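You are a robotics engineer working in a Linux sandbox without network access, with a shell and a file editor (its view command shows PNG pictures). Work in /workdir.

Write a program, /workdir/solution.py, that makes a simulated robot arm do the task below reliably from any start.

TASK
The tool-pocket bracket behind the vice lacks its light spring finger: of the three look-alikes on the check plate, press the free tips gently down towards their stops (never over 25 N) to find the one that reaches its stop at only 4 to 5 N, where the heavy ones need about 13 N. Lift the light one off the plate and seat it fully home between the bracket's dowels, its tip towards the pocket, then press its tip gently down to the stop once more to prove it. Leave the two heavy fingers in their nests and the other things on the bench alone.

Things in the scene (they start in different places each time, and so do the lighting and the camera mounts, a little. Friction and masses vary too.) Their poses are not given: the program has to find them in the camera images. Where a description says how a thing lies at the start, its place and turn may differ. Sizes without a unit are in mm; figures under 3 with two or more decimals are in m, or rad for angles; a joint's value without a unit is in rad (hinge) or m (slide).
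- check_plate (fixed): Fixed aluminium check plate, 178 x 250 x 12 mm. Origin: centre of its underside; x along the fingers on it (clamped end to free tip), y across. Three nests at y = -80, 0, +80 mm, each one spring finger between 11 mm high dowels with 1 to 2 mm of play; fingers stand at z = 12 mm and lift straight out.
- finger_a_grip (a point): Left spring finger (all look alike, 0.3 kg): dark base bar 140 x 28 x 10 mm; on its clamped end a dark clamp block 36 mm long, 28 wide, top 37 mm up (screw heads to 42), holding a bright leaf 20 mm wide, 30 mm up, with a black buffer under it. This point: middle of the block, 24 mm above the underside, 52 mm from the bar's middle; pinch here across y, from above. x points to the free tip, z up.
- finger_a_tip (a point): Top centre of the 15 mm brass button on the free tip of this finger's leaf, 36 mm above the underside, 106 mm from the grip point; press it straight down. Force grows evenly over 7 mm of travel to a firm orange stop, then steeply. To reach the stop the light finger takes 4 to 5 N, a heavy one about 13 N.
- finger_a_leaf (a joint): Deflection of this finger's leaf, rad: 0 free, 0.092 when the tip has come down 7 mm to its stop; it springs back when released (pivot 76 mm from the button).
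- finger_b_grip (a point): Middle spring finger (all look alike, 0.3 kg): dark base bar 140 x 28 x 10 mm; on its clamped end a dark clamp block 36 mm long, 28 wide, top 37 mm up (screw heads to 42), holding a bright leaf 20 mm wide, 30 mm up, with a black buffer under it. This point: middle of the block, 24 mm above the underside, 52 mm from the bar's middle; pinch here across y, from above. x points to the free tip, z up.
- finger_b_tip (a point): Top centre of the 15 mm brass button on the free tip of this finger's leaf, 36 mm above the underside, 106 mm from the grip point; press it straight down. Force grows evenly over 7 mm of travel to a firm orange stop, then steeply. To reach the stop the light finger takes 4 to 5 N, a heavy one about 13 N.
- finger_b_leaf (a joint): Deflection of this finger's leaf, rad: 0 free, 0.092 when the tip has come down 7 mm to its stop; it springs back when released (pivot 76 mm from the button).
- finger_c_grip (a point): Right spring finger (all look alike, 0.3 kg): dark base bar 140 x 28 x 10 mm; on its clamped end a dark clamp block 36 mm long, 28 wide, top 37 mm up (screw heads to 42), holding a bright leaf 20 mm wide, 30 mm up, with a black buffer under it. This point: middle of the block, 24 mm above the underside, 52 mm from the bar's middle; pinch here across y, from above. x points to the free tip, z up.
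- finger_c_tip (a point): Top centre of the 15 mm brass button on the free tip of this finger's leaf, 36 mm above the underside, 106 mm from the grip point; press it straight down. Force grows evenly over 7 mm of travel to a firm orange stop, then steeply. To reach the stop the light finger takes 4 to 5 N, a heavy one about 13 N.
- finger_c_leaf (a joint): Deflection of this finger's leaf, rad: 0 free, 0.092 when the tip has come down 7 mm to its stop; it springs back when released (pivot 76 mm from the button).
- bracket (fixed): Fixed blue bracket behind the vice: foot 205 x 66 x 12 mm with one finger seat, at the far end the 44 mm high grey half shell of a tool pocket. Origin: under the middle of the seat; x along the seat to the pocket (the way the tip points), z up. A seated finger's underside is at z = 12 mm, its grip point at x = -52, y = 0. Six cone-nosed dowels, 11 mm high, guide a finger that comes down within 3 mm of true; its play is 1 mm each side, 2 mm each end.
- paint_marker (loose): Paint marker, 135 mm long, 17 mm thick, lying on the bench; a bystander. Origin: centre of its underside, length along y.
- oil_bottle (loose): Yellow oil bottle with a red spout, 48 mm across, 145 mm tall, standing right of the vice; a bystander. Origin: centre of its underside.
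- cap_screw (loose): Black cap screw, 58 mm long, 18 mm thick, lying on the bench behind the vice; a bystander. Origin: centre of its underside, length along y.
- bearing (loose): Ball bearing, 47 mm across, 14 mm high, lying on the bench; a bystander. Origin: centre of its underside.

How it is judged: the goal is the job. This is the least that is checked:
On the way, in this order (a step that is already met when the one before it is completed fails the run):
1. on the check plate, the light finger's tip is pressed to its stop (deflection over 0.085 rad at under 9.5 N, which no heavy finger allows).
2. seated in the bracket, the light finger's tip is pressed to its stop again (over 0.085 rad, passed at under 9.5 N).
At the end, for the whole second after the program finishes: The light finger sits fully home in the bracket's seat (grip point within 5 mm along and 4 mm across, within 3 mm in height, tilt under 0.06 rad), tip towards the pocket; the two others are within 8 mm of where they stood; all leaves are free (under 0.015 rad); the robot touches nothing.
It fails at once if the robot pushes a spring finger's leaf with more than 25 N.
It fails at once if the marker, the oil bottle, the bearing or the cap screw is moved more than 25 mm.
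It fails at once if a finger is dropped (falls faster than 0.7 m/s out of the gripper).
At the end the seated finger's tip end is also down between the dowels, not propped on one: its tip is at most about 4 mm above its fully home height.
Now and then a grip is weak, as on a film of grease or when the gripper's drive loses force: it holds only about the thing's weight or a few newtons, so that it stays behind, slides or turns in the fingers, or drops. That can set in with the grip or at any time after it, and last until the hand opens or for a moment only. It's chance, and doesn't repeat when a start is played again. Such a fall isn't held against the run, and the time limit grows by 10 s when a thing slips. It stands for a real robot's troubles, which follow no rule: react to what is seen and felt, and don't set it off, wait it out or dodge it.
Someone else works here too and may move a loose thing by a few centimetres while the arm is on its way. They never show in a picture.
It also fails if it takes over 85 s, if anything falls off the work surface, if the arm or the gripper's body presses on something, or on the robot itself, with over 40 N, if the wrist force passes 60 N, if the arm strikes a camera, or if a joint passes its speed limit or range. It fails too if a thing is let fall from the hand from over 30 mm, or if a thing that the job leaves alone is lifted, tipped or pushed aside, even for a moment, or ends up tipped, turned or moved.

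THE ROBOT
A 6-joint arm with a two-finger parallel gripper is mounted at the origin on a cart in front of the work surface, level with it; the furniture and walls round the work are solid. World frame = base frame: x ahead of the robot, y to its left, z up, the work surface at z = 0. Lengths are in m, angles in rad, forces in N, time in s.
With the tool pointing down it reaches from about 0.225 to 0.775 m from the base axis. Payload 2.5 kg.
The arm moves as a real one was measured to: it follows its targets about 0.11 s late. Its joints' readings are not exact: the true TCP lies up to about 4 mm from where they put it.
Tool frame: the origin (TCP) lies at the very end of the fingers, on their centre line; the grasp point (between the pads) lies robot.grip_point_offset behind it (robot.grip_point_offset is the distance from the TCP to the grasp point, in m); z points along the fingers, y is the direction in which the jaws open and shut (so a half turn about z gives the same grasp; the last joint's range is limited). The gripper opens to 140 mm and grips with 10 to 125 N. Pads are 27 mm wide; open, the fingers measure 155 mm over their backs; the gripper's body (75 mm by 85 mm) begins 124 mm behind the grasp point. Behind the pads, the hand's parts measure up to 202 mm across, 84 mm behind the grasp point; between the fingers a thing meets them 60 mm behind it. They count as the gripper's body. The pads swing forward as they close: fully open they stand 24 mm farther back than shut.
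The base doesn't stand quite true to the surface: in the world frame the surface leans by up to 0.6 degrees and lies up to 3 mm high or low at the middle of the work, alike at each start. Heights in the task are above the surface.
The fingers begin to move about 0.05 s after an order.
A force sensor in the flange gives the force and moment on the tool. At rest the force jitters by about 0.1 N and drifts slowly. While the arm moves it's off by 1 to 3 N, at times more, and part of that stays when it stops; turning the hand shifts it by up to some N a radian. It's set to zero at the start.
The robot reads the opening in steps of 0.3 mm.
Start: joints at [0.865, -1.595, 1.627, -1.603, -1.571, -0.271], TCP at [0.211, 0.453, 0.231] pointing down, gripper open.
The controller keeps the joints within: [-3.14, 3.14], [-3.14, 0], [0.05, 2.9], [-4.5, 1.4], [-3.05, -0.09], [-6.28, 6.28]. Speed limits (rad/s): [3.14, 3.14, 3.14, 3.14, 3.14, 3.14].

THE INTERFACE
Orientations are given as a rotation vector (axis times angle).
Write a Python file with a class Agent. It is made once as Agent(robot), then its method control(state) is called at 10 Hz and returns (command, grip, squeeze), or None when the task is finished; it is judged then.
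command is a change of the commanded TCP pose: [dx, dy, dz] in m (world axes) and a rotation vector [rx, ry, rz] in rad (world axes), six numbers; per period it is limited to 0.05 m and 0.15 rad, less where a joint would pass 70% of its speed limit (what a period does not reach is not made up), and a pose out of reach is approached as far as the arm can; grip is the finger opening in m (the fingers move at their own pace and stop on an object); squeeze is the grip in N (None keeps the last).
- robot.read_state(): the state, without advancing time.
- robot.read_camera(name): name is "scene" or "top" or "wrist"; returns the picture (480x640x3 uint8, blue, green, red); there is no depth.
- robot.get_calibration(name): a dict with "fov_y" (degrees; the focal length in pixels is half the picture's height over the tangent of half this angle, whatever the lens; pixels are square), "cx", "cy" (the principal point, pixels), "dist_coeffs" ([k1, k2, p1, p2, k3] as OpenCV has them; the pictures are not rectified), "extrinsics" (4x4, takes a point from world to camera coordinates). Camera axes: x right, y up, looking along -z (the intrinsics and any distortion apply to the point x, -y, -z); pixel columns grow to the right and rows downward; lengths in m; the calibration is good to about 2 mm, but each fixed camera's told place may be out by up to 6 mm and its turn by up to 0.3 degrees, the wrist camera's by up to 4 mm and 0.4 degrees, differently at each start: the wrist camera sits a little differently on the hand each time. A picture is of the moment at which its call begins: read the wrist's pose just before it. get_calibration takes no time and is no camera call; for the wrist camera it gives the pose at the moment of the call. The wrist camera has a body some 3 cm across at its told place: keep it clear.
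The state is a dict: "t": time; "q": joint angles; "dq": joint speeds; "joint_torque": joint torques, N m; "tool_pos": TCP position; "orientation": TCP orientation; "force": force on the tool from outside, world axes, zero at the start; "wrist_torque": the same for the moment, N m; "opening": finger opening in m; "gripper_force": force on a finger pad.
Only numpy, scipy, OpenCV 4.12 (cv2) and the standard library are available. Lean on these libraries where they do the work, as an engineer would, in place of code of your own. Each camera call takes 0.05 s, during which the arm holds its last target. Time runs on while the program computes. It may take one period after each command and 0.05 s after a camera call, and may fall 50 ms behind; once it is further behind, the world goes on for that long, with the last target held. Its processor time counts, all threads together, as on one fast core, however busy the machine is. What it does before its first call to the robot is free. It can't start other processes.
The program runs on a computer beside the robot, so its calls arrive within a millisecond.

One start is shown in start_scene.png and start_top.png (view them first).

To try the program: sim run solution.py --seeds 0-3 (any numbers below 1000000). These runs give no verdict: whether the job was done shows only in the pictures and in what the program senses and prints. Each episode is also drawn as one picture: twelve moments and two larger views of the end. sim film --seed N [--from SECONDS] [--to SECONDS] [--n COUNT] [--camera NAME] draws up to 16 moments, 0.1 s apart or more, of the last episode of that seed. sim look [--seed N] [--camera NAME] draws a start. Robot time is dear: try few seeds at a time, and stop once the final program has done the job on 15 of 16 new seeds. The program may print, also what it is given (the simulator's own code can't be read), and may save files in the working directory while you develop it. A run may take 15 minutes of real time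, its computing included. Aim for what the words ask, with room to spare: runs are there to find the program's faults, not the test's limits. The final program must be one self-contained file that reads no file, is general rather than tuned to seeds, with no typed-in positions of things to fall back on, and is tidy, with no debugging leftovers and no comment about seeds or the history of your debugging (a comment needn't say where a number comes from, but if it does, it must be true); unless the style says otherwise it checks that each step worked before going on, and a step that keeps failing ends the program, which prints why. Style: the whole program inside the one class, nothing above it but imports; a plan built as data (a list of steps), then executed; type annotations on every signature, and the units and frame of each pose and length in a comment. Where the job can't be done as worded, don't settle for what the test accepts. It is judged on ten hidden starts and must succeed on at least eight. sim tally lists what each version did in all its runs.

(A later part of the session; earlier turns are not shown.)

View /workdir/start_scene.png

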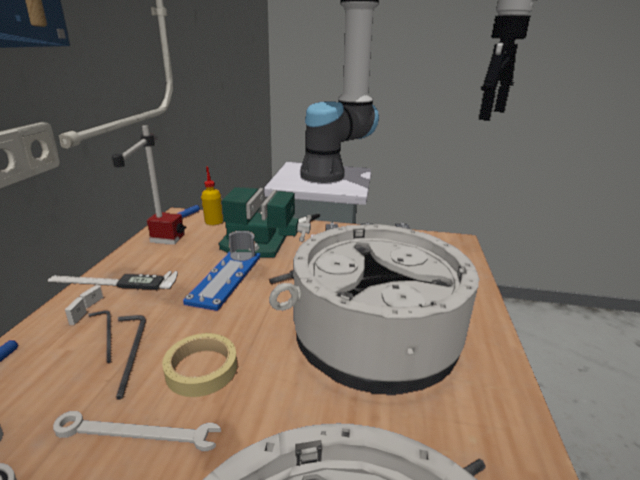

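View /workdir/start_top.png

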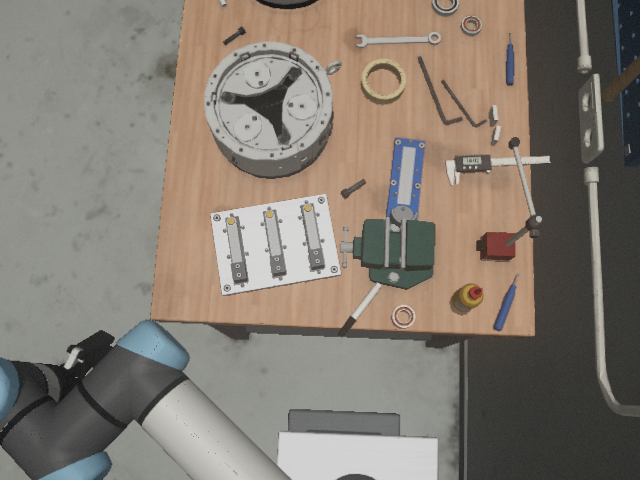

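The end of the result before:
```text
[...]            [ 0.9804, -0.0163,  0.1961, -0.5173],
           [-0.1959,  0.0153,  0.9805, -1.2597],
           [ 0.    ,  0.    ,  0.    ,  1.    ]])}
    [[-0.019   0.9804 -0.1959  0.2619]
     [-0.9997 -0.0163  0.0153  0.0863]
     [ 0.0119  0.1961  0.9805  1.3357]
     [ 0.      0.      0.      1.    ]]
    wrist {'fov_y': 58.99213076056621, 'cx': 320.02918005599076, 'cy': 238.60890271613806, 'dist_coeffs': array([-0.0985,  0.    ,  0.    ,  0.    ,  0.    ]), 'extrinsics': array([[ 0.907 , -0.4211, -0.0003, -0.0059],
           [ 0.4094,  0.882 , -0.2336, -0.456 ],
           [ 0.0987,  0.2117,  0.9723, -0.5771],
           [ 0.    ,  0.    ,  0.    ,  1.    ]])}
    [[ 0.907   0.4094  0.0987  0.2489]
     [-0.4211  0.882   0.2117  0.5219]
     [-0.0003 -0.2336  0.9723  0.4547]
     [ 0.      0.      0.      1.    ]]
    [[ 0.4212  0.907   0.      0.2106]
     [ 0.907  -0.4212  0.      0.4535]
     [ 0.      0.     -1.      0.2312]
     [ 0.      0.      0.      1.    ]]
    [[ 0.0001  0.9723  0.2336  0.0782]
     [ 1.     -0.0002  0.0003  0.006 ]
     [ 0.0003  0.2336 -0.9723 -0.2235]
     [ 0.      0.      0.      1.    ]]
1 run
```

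```bash
cd /workdir; mkdir -p d; cat > p1.py <<'E'
import numpy as np, cv2, pickle
from scipy.spatial.transform import Rotation as R
def down(yaw): return R.from_euler('z',yaw)*R.from_euler('x',np.pi)
class Agent:
    def __init__(s,robot):
        s.r=robot; st=robot.read_state(); s.p=st['tool_pos'].copy(); s.R=R.from_rotvec(st['orientation']); s.g=0.14; s.st=st; s.log=[]
        s.gen=s.run()
    def snap(s,n):
        st=s.r.read_state(); c=s.r.get_calibration(n); im=s.r.read_camera(n); s.log.append((n,st,c,im)); return c
    def px(s,c,u,v,z):
        f=240/np.tan(np.radians(c['fov_y']/2));K=np.array([[f,0,c['cx']],[0,f,c['cy']],[0,0,1]])
        x,y=cv2.undistortPoints(np.array([[[u,v]]],float),K,c['dist_coeffs'])[0,0]
        T=np.linalg.inv(c['extrinsics']);d=T[:3,:3]@[x,-y,-1];return T[:3,3]+d*(z-T[2,3])/d[2]
    def move(s,p,yaw):
        p=np.array(p);p0=s.p.copy();R0=s.R;rv=(down(yaw)*R0.inv()).as_rotvec()
        n=int(max(np.linalg.norm(p-p0)/0.02,np.linalg.norm(rv)/0.09,4))+1
        for i in range(1,n+1):
            a=(1-np.cos(np.pi*i/n))/2
            pn=p0+a*(p-p0);Rn=R.from_rotvec(rv*a)*R0
            c=np.r_[pn-s.p,(Rn*s.R.inv()).as_rotvec()];s.p=pn;s.R=Rn
            yield c
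        for i in range(6):
            yield np.zeros(6)
            if i in(1,3,5):print(i,np.round((s.st['tool_pos']-s.p)*1e3,2),end=' ')
        print(np.round(s.st['force'],2),s.st['t'])
    def run(s):
        c=s.snap('top');s.snap('scene')
        P=s.px(c,226,260,0.03);B=s.px(c,397,165,0.012);print(P,B)
        yield from s.move([P[0]-0.02,P[1],0.23],-0.15);s.snap('wrist')
        yield from s.move([P[0]-0.02,P[1],0.13],-0.15);s.snap('wrist')
        s.g=0.0
        yield from s.move([P[0]-0.04,P[1],0.08],-0.15);s.snap('wrist')
        s.g=0.055
        yield from s.move([P[0]-0.04,P[1],0.08],-0.15);s.snap('wrist')
        yield from s.move([P[0],P[1],0.2],-1.5);s.snap('wrist')
        yield from s.move([B[0],B[1],0.2],-3.1);s.snap('wrist')
        yield from s.move([B[0]+0.04,B[1],0.12],-3.1);s.snap('wrist')
        yield from s.move([B[0]+0.05,B[1],0.06],-3.1);s.snap('wrist');s.snap('scene');s.snap('top')
        pickle.dump(s.log,open('d/p1.pkl','wb'))
    def control(s,st):
        s.st=st
        c=next(s.gen,None)
        return None if c is None else (c,s.g,40)
E
sim run p1.py --seeds 1; python3 -c "
import pickle,cv2,numpy as np
L=pickle.load(open('d/p1.pkl','rb'));im=[l[3] for l in L[2:]]
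cv2.imwrite('m.png',np.vstack([np.hstack(im[0:3]),np.hstack(im[3:6]),np.hstack(im[6:9])]))"
```

View /workdir/m.png

```text
seed 1: ran (14.5 s)
  peaks (forces smoothed over 0.04 s; joint_speed as a share of its limit): {'wrist_N': 1.75, 'joint_speed': 0.44}
  printed:
    [0.48778509 0.26618444 0.03      ] [ 0.68975114 -0.09224234  0.012     ]
    1 [-0.08  0.03 -0.05] 3 [-0. -0. -0.] 5 [-0. -0. -0.] [-4.51  0.55 -0.16] 2.3
    1 [-0.11 -0.03  0.14] 3 [-0.01  0.   -0.  ] 5 [-0.  0.  0.] [-3.79  0.91  0.52] 3.55
    1 [-0.01 -0.01  0.13] 3 [-0. -0.  0.] 5 [ 0. -0. -0.] [-4.67  0.26 -0.11] 4.7
    1 [-0.  0. -0.] 3 [ 0. -0. -0.] 5 [ 0. -0. -0.] [-4.37  0.54  0.03] 5.85
    1 [ 0.02  0.01 -0.04] 3 [-0.  0. -0.] 5 [-0.01 -0.   -0.  ] [-5.53  4.97  0.08] 8.0
    1 [-0.04  0.02 -0.06] 3 [-0.01 -0.01 -0.01] 5 [ 0. -0. -0.] [-0.12  6.78  0.06] 10.75
    1 [-0.28  0.04 -0.06] 3 [-0.01  0.01 -0.02] 5 [-0.  0. -0.] [-0.3   6.33  0.23] 11.9
    1 [-0.15  0.04 -0.  ] 3 [-0.01  0.   -0.01] 5 [-0. -0. -0.] [-1.   6.9  1. ] 13.05
seed 1 drawn, picture: /workdir/pics/film_2_1.png
1 run
```

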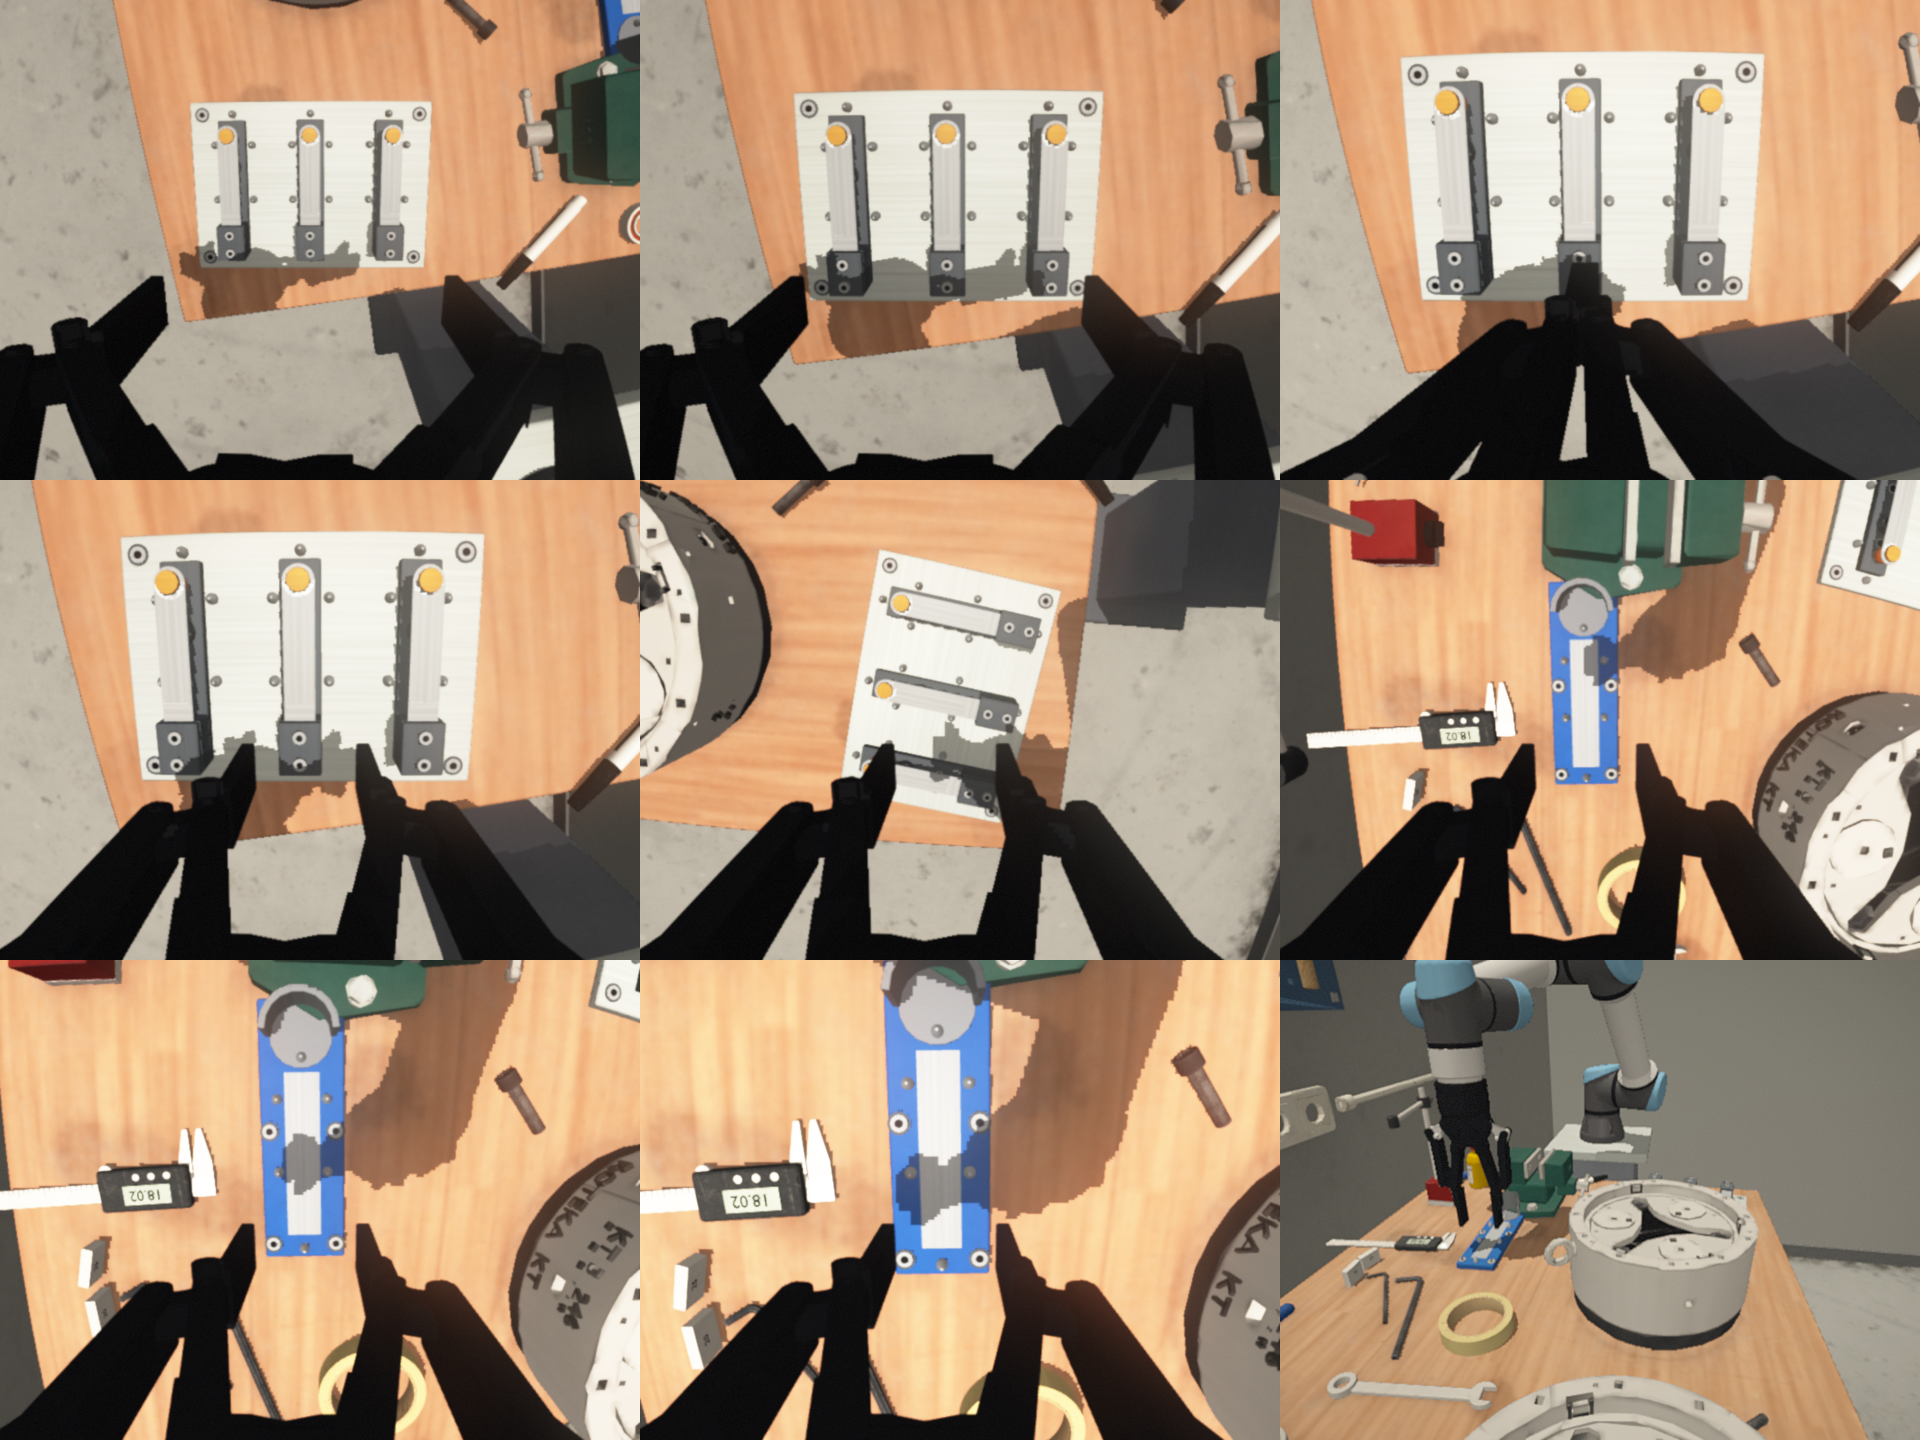

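```bash
cd /workdir; cat > u.py <<'E'
import pickle,cv2,numpy as np
from scipy.spatial.transform import Rotation as R
np.set_printoptions(precision=4,suppress=True,linewidth=160)
def proj(c,P):
    f=240/np.tan(np.radians(c['fov_y']/2));E=c['extrinsics'];q=P@E[:3,:3].T+E[:3,3]
    x=q[...,0]/-q[...,2];y=q[...,1]/q[...,2];k=1+c['dist_coeffs'][0]*(x*x+y*y)
    return np.stack([f*x*k+c['cx'],f*y*k+c['cy']],-1)
def px(c,u,v,z):
    f=240/np.tan(np.radians(c['fov_y']/2));K=np.array([[f,0,c['cx']],[0,f,c['cy']],[0,0,1]])
    x,y=cv2.undistortPoints(np.array([[[u,v]]],float),K,c['dist_coeffs'])[0,0]
    T=np.linalg.inv(c['extrinsics']);d=T[:3,:3]@[x,-y,-1];return T[:3,3]+d*(z-T[2,3])/d[2]
def rect(c,im,o,yaw,z,lx,ly,res):
    X,Y=np.meshgrid(np.arange(-lx,lx,res),np.arange(ly,-ly,-res));co,si=np.cos(yaw),np.sin(yaw)
    P=np.stack([o[0]+co*X-si*Y,o[1]+si*X+co*Y,X*0+z],-1);m=proj(c,P).astype(np.float32)
    return cv2.remap(im,m[...,0],m[...,1],cv2.INTER_CUBIC)
E
python3 -c "
from u import *
L=pickle.load(open('d/p1.pkl','rb'))
out=[]
for i in (7,8,9):
    n,st,c,im=L[i]
    if i==7: a=px(c,1584-1280,640-480,.012);b=px(c,1586-1280,767-480,.012);o=(a+b)/2;yaw=np.arctan2(*(a-b)[1::-1]);print(o,yaw,np.linalg.norm(a-b))
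    out.append(rect(c,im,o,yaw,.012,.15,.045,.0002))
cv2.imwrite('m.png',np.vstack(out))
out=[]
n,st,c,im=L[5]
a=px(c,297,99,.048);b=px(c,299,272,.054);yaw=np.arctan2(*(a-b)[1::-1]);o=a-.054*np.array([np.cos(yaw),np.sin(yaw),0]);print(o,yaw,np.linalg.norm(a-b))
for z in (.012,.022,.049):out.append(rect(c,im,o,yaw,z,.15,.045,.0002))
cv2.imwrite('m2.png',np.vstack(out))
cv2.imwrite('m3.png',cv2.resize(L[0][3][100:340,130:450],None,fx=4,fy=4,interpolation=cv2.INTER_CUBIC))
"
```

View /workdir/m.png

View /workdir/m2.png

View /workdir/m3.png

```text
[ 0.6976 -0.101   0.012 ] -3.0924811975337394 0.12857679698982843
[0.4944 0.2665 0.048 ] -0.1461484670771238 0.10318458415350769
```

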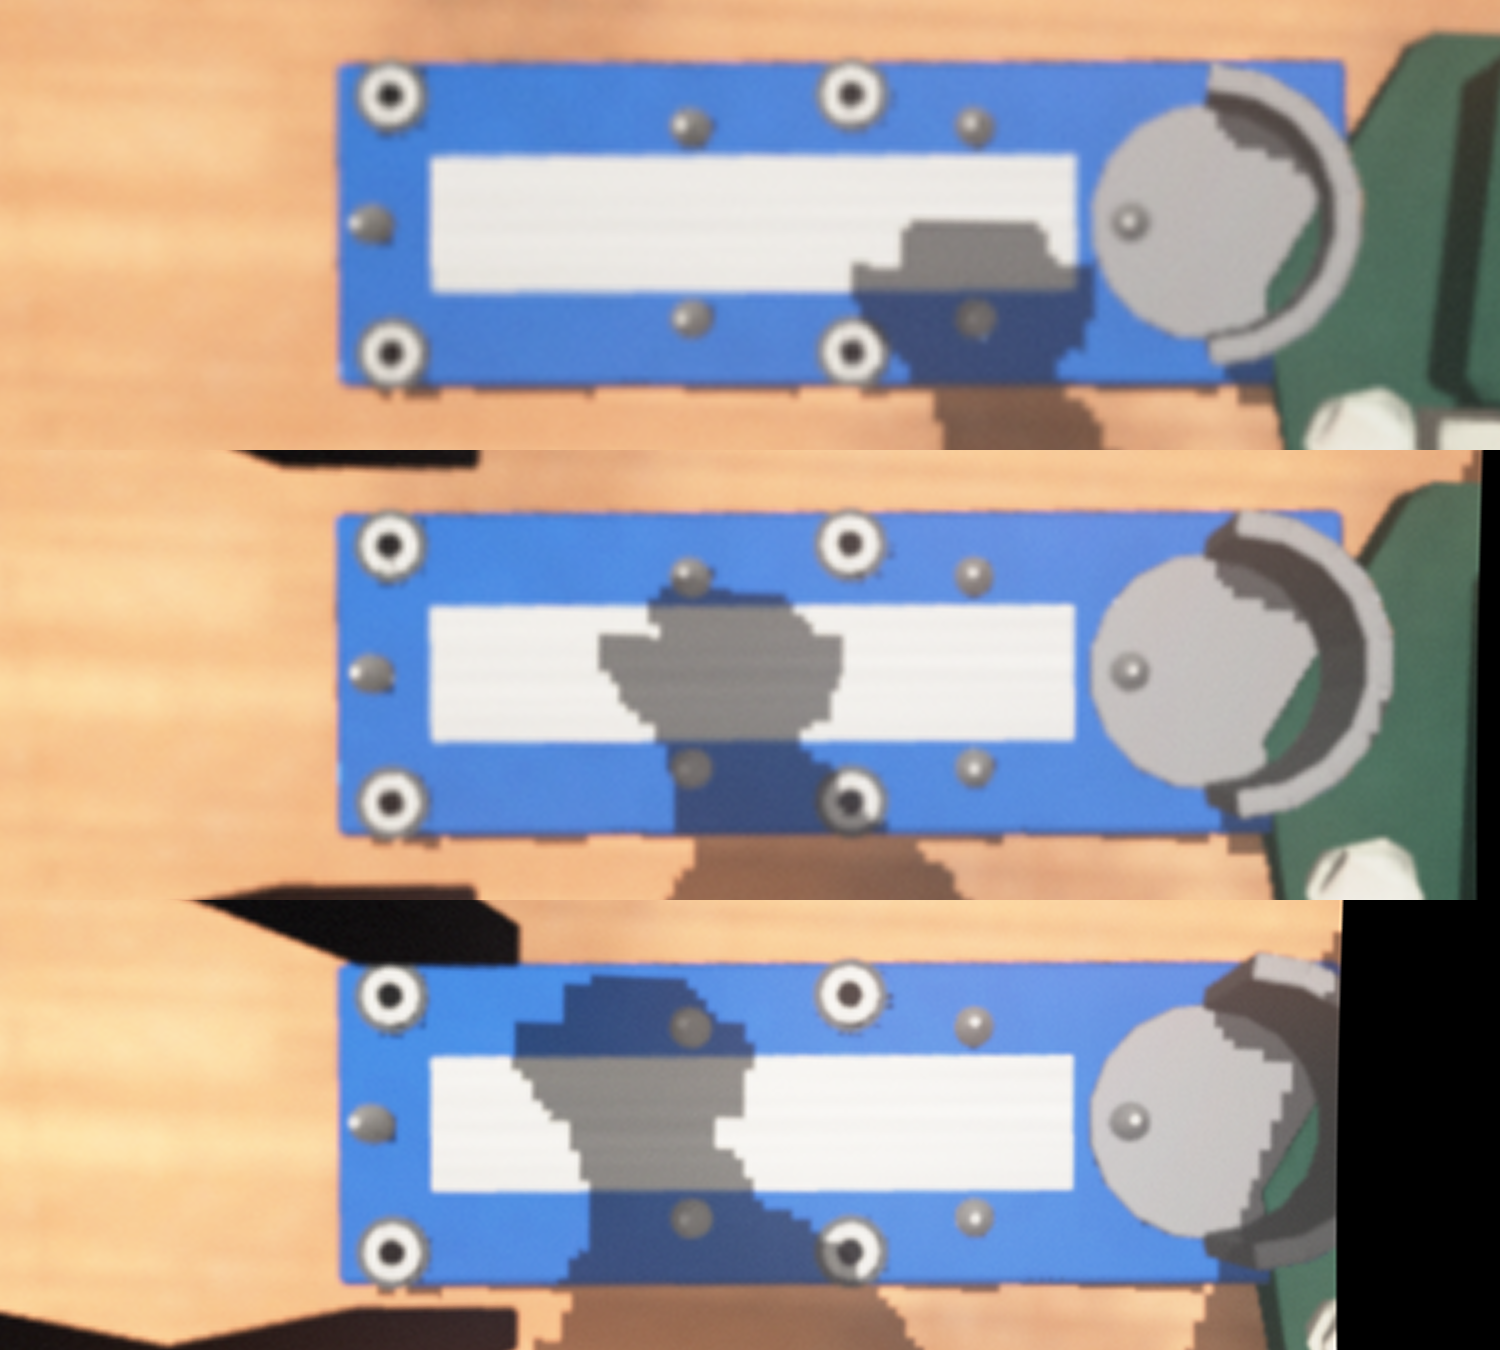

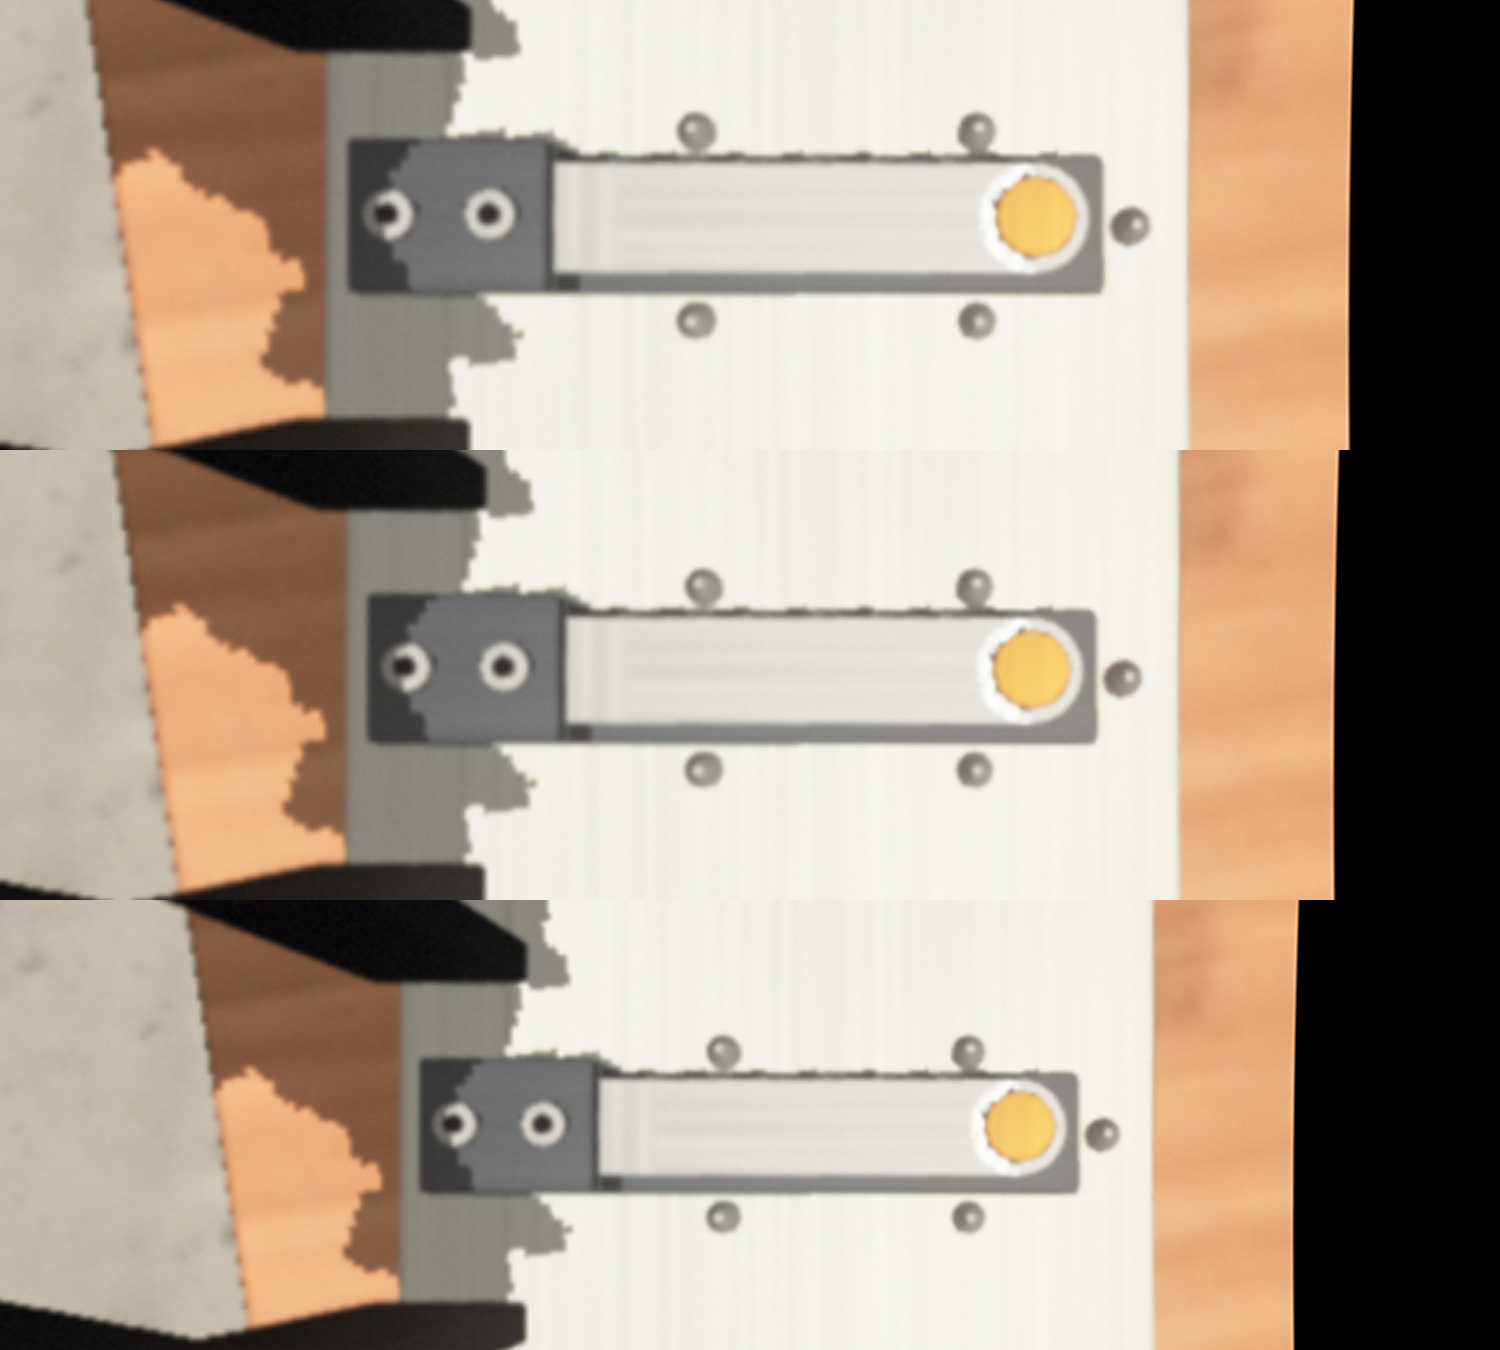

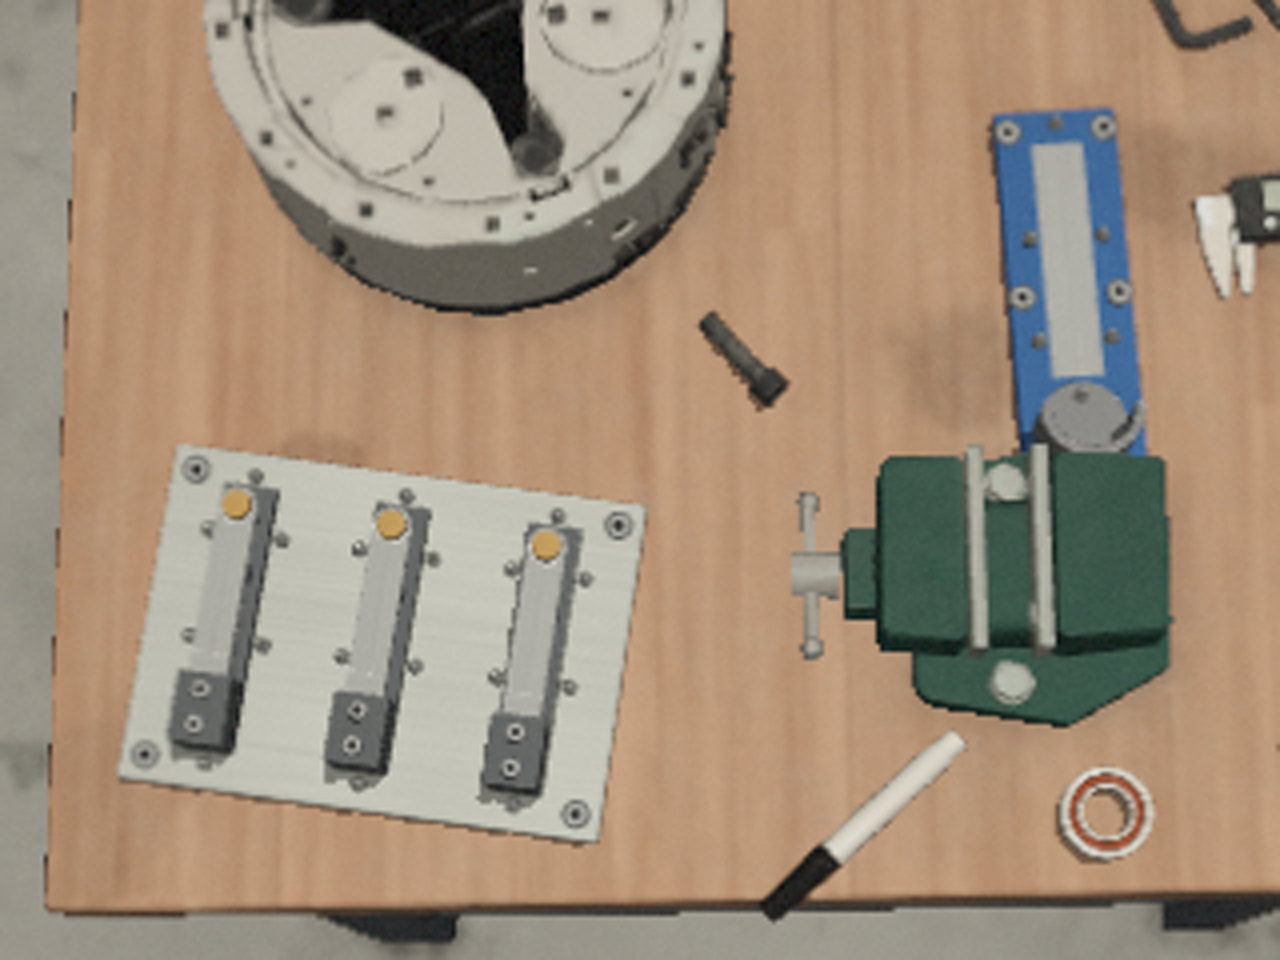

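```bash
cd /workdir; cat > det.py <<'E'
from u import *
def sockets(im):
    g=np.log(cv2.GaussianBlur(im[...,1].astype(np.float32),(0,0),0.6)+8)
    best=np.zeros_like(g)
    for r in (3.5,4.5,5.5,7):
        k=np.zeros((17,17),np.uint8);a=np.arange(16)*np.pi/8
        k[np.rint(8+r*np.sin(a)).astype(int),np.rint(8+r*np.cos(a)).astype(int)]=1
        best=np.maximum(best,cv2.erode(g,k)-g)
    pk=(best>0.4)&(best==cv2.dilate(best,np.ones((11,11),np.uint8)))
    out=[]
    for v,u in np.argwhere(pk[8:-8,8:-8])+8:
        w=np.clip(g[v,u]+0.75*best[v,u]-g[v-7:v+8,u-7:u+8],0,0.35*best[v,u])
        _,lab=cv2.connectedComponents((w>0).astype(np.uint8),connectivity=4)
        m=cv2.moments(w*(lab==lab[7,7]))
        out.append([u-7+m['m10']/m['m00'],v-7+m['m01']/m['m00'],best[v,u]])
    return np.array(out)
def brass(im):
    b,g,r=cv2.split(im.astype(np.float32)); return (g-b)/(r+15),(r-g)/(r+15)
if __name__=='__main__':
    import time
    L=pickle.load(open('d/p1.pkl','rb'));ims=[]
    for l in L[2:10]+L[:1]:
        im=l[3].copy();t=time.time();s=sockets(im);print(time.time()-t)
        y,o=brass(im);im[(y>0.3)&(o<0.3)]=(255,0,255)
        for u,v,b in s: cv2.circle(im,(int(u+.5),int(v+.5)),7,(0,0,255));cv2.putText(im,'%.1f'%b,(int(u)+8,int(v)),0,0.35,(0,160,0))
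        ims.append(im)
    cv2.imwrite('m.png',np.vstack([np.hstack(ims[0:3]),np.hstack(ims[3:6]),np.hstack(ims[6:9])]))
    for i in range(1,7):
        im=cv2.imread(f'pics/look_{i}.png');y,o=brass(im);n,lab,st,ce=cv2.connectedComponentsWithStats(((y>0.3)&(o<0.3)).astype(np.uint8))
        print([(int(s[4]),tuple(map(int,c)),round(float(y[lab==j].max()),2)) for j,(s,c) in enumerate(zip(st,ce)) if j and s[4]>8])
    c=L[0][2];cs=L[1][2]
    def tri(a,b):
        A=[];B=[]
        for cc,p in ((c,a),(cs,b)):
            o=np.linalg.inv(cc['extrinsics'])[:3,3];d=px(cc,*p,0)-o;d/=np.linalg.norm(d);M=np.eye(3)-np.outer(d,d);A.append(M);B.append(M@o)
        return np.linalg.lstsq(np.vstack(A),np.hstack(B),rcond=None)[0]
    cv2.imwrite('m2.png',cv2.resize(np.hstack([L[0][3],L[1][3]]),None,fx=1.5,fy=1.5))
E
python3 det.py
```

View /workdir/m.png

View /workdir/m2.png

```text
0.0171205997467041
0.0073659420013427734
0.005847454071044922
0.009681224822998047
0.01581883430480957
0.012208223342895508
0.01235651969909668
0.010637760162353516
0.022303342819213867
[(21, (188, 225), 0.31), (21, (227, 230), 0.32), (25, (265, 236), 0.32), (453, (469, 279), 0.44)]
[(25, (194, 218), 0.33), (29, (231, 222), 0.34), (28, (269, 227), 0.33), (330, (466, 276), 0.42)]
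[(23, (268, 202), 0.32), (25, (230, 206), 0.32), (24, (193, 211), 0.33), (359, (478, 278), 0.45)]
[(34, (216, 240), 0.37), (31, (254, 248), 0.38), (32, (292, 256), 0.38), (349, (471, 293), 0.45)]
[(33, (201, 237), 0.4), (32, (239, 238), 0.39), (32, (277, 239), 0.39), (432, (474, 283), 0.47)]
[(21, (217, 190), 0.33), (21, (252, 201), 0.33), (25, (288, 213), 0.33), (267, (458, 286), 0.38)]
```

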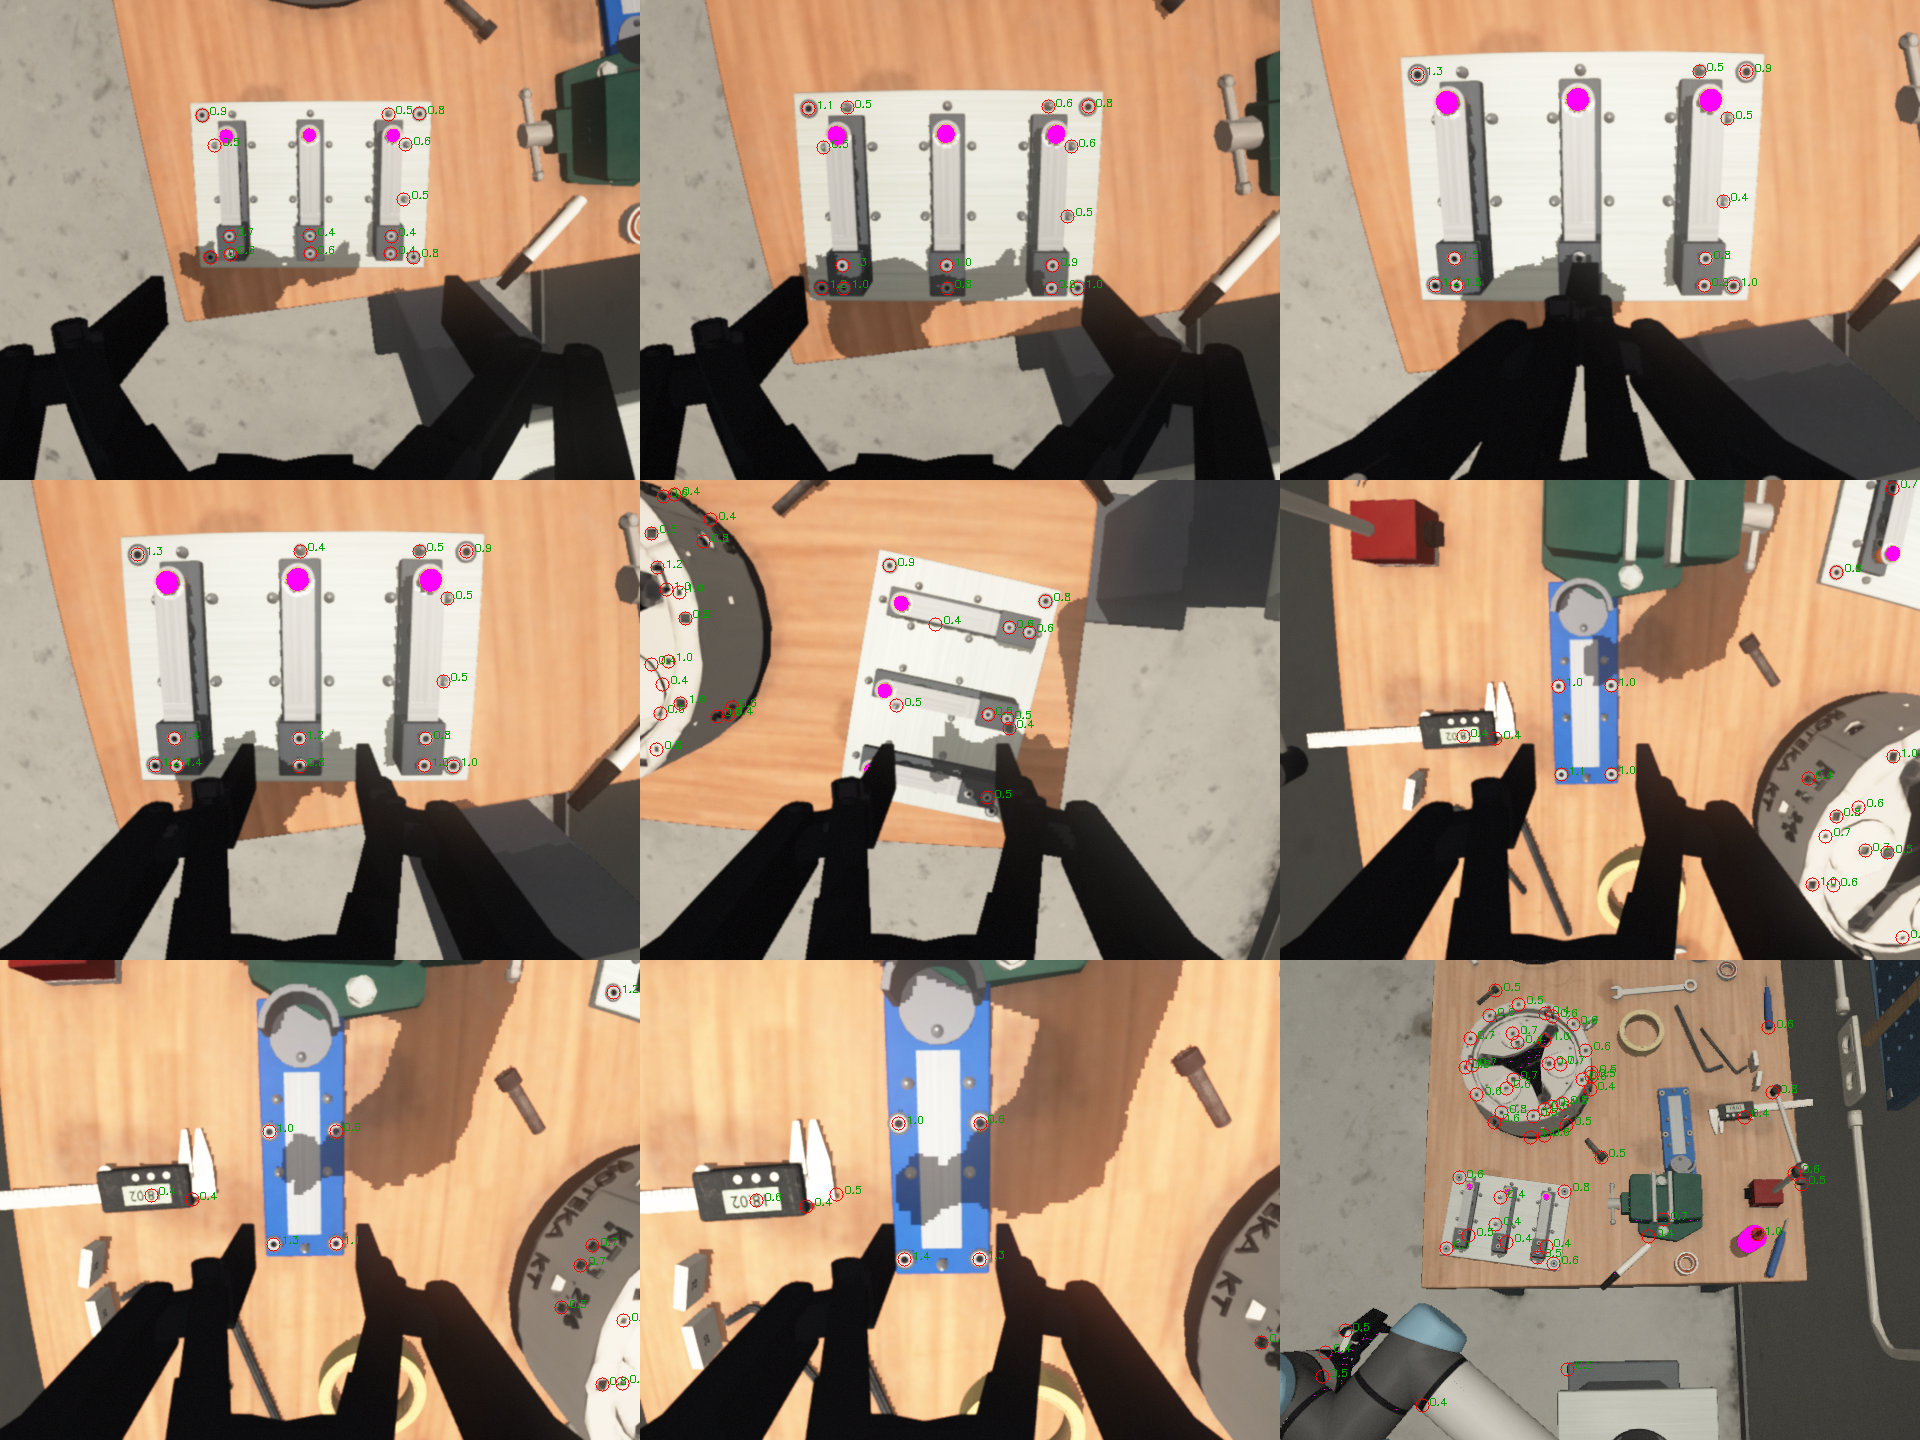

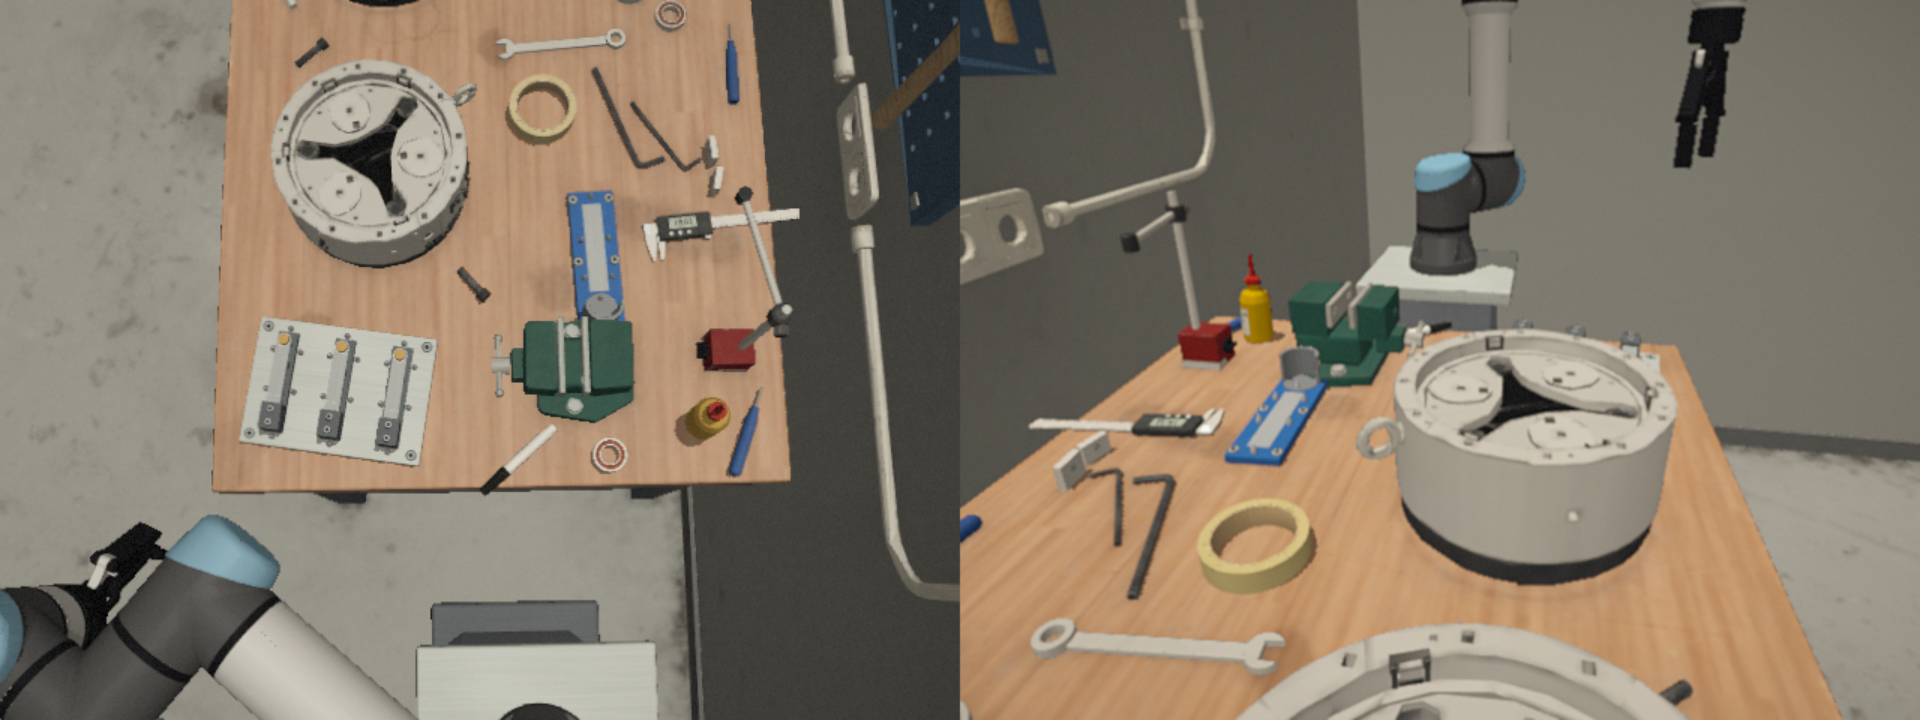

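```bash
cd /workdir; cat > ba.py <<'E'
from det import *
from scipy.optimize import least_squares
L=pickle.load(open('d/p1.pkl','rb'))
def buttons(im):
    y,o=brass(im);n,lab,st,ce=cv2.connectedComponentsWithStats(((y>0.25)&(o<y)&(o>0)).astype(np.uint8))
    k=[j for j in range(1,n) if 100<st[j,4]<900 and abs(st[j,2]-st[j,3])<4]; print([(round(float(np.median(y[lab==j])),2),st[j,4]) for j in k]); return ce[k].reshape(-1,2)
def rz(a): return R.from_euler('z',a).as_matrix()
Pl=np.array([[x,y,z] for y in(.08,0,-.08) for x,z in((.054,.048),(-.043,.054),(-.061,.054))]+[[x,y,.014] for x in(-.078,.078) for y in(-.114,.114)])
Pl=Pl@rz(-.146).T+[.4944,.2665,0]
Br=np.array([[x,y,.014] for x in(-.072,.02) for y in(-.026,.026)])@rz(-3.0925).T+[.698,-.101,0]
P0=np.vstack([Pl,Br]);obs=[]
for i in range(2,10):
    n,st,c,im=L[i];F=np.vstack([sockets(im)[:,:2],buttons(im)]);p=proj(c,P0)
    for j in range(len(P0)):
        d=np.linalg.norm(F-p[j],axis=1)
        if d.min()<7 and (j<13)==(i<7): obs.append((i,j,F[d.argmin()]))
def res(x):
    D=np.eye(4);D[:3,:3]=R.from_rotvec(x[3:6]).as_matrix();D[:3,3]=x[:3];P=x[6:].reshape(-1,3)
    return np.r_[np.concatenate([proj({**L[i][2],'extrinsics':D@L[i][2]['extrinsics']},P[j])-f for i,j,f in obs])/.2,x[:3]/.002,x[3:6]/.004]
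s=least_squares(res,np.r_[np.zeros(6),P0.ravel()],loss='soft_l1',x_scale=.001);print(len(obs),s.x[:6],np.std(s.fun)*.2)
P=s.x[6:].reshape(-1,3)
print((P[:13]-P[3])@rz(-.146)*1e3+[54,0,48],P[3]);print((P[13:]-[.698,-.101,0])@rz(-3.0925)*1e3)
c=L[0][2]
print('drum base near',px(c,252,177,0),'rim',[ (z,px(c,247,156,z),px(c,247,41,z)) for z in (.1,.13,.16)])
print('vice',px(c,349,214,.1),px(c,421,214,.1),px(c,333,226,.04))
E
python3 ba.py
```

```text
[(0.37, np.int32(158)), (0.35, np.int32(156)), (0.36, np.int32(160))]
[(0.35, np.int32(280)), (0.35, np.int32(282)), (0.38, np.int32(287))]
[(0.37, np.int32(427)), (0.37, np.int32(432)), (0.39, np.int32(423))]
[(0.36, np.int32(428)), (0.37, np.int32(429)), (0.39, np.int32(424))]
[(0.38, np.int32(192)), (0.4, np.int32(179))]
[(0.39, np.int32(178))]
[]
[(0.27, np.int32(567))]
60 [-0.0028 -0.0008 -0.0002 -0.0028 -0.0002  0.0029] 0.09814114537859772
[[  53.9062   79.7576   47.9711]
 [ -43.2167   80.3752   54.6601]
 [ -61.2011   80.4137   54.7388]
 [  54.        0.       48.    ]
 [ -43.1887    0.319    55.5545]
 [ -61.0379    0.3228   56.5668]
 [  53.402   -79.9686   49.4062]
 [ -43.6847  -79.6527   56.3228]
 [ -61.6979  -79.5861   56.2936]
 [ -76.9632 -112.1735   15.192 ]
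 [ -43.3326   80.224   130.2241]
 [  75.3522 -112.3936   16.2263]
 [  77.8955  120.2278  -18.1092]] [0.5499 0.2557 0.0389]
[[-69.9336 -28.1413  11.3904]
 [-70.6691  23.6067   9.884 ]
 [ 21.0212 -28.8889   1.4691]
 [ 21.5902  24.2658   5.1629]]
drum base near [0.6716 0.2169 0.    ] rim [(0.1, array([0.6845, 0.2172, 0.1   ]), array([0.9356, 0.2193, 0.1   ])), (0.13, array([0.6743, 0.2141, 0.13  ]), array([0.9192, 0.216 , 0.13  ])), (0.16, array([0.664 , 0.2109, 0.16  ]), array([0.9029, 0.2128, 0.16  ]))]
vice [0.5627 0.0177 0.1   ] [ 0.5605 -0.1233  0.1   ] [0.5527 0.0477 0.04  ]
```

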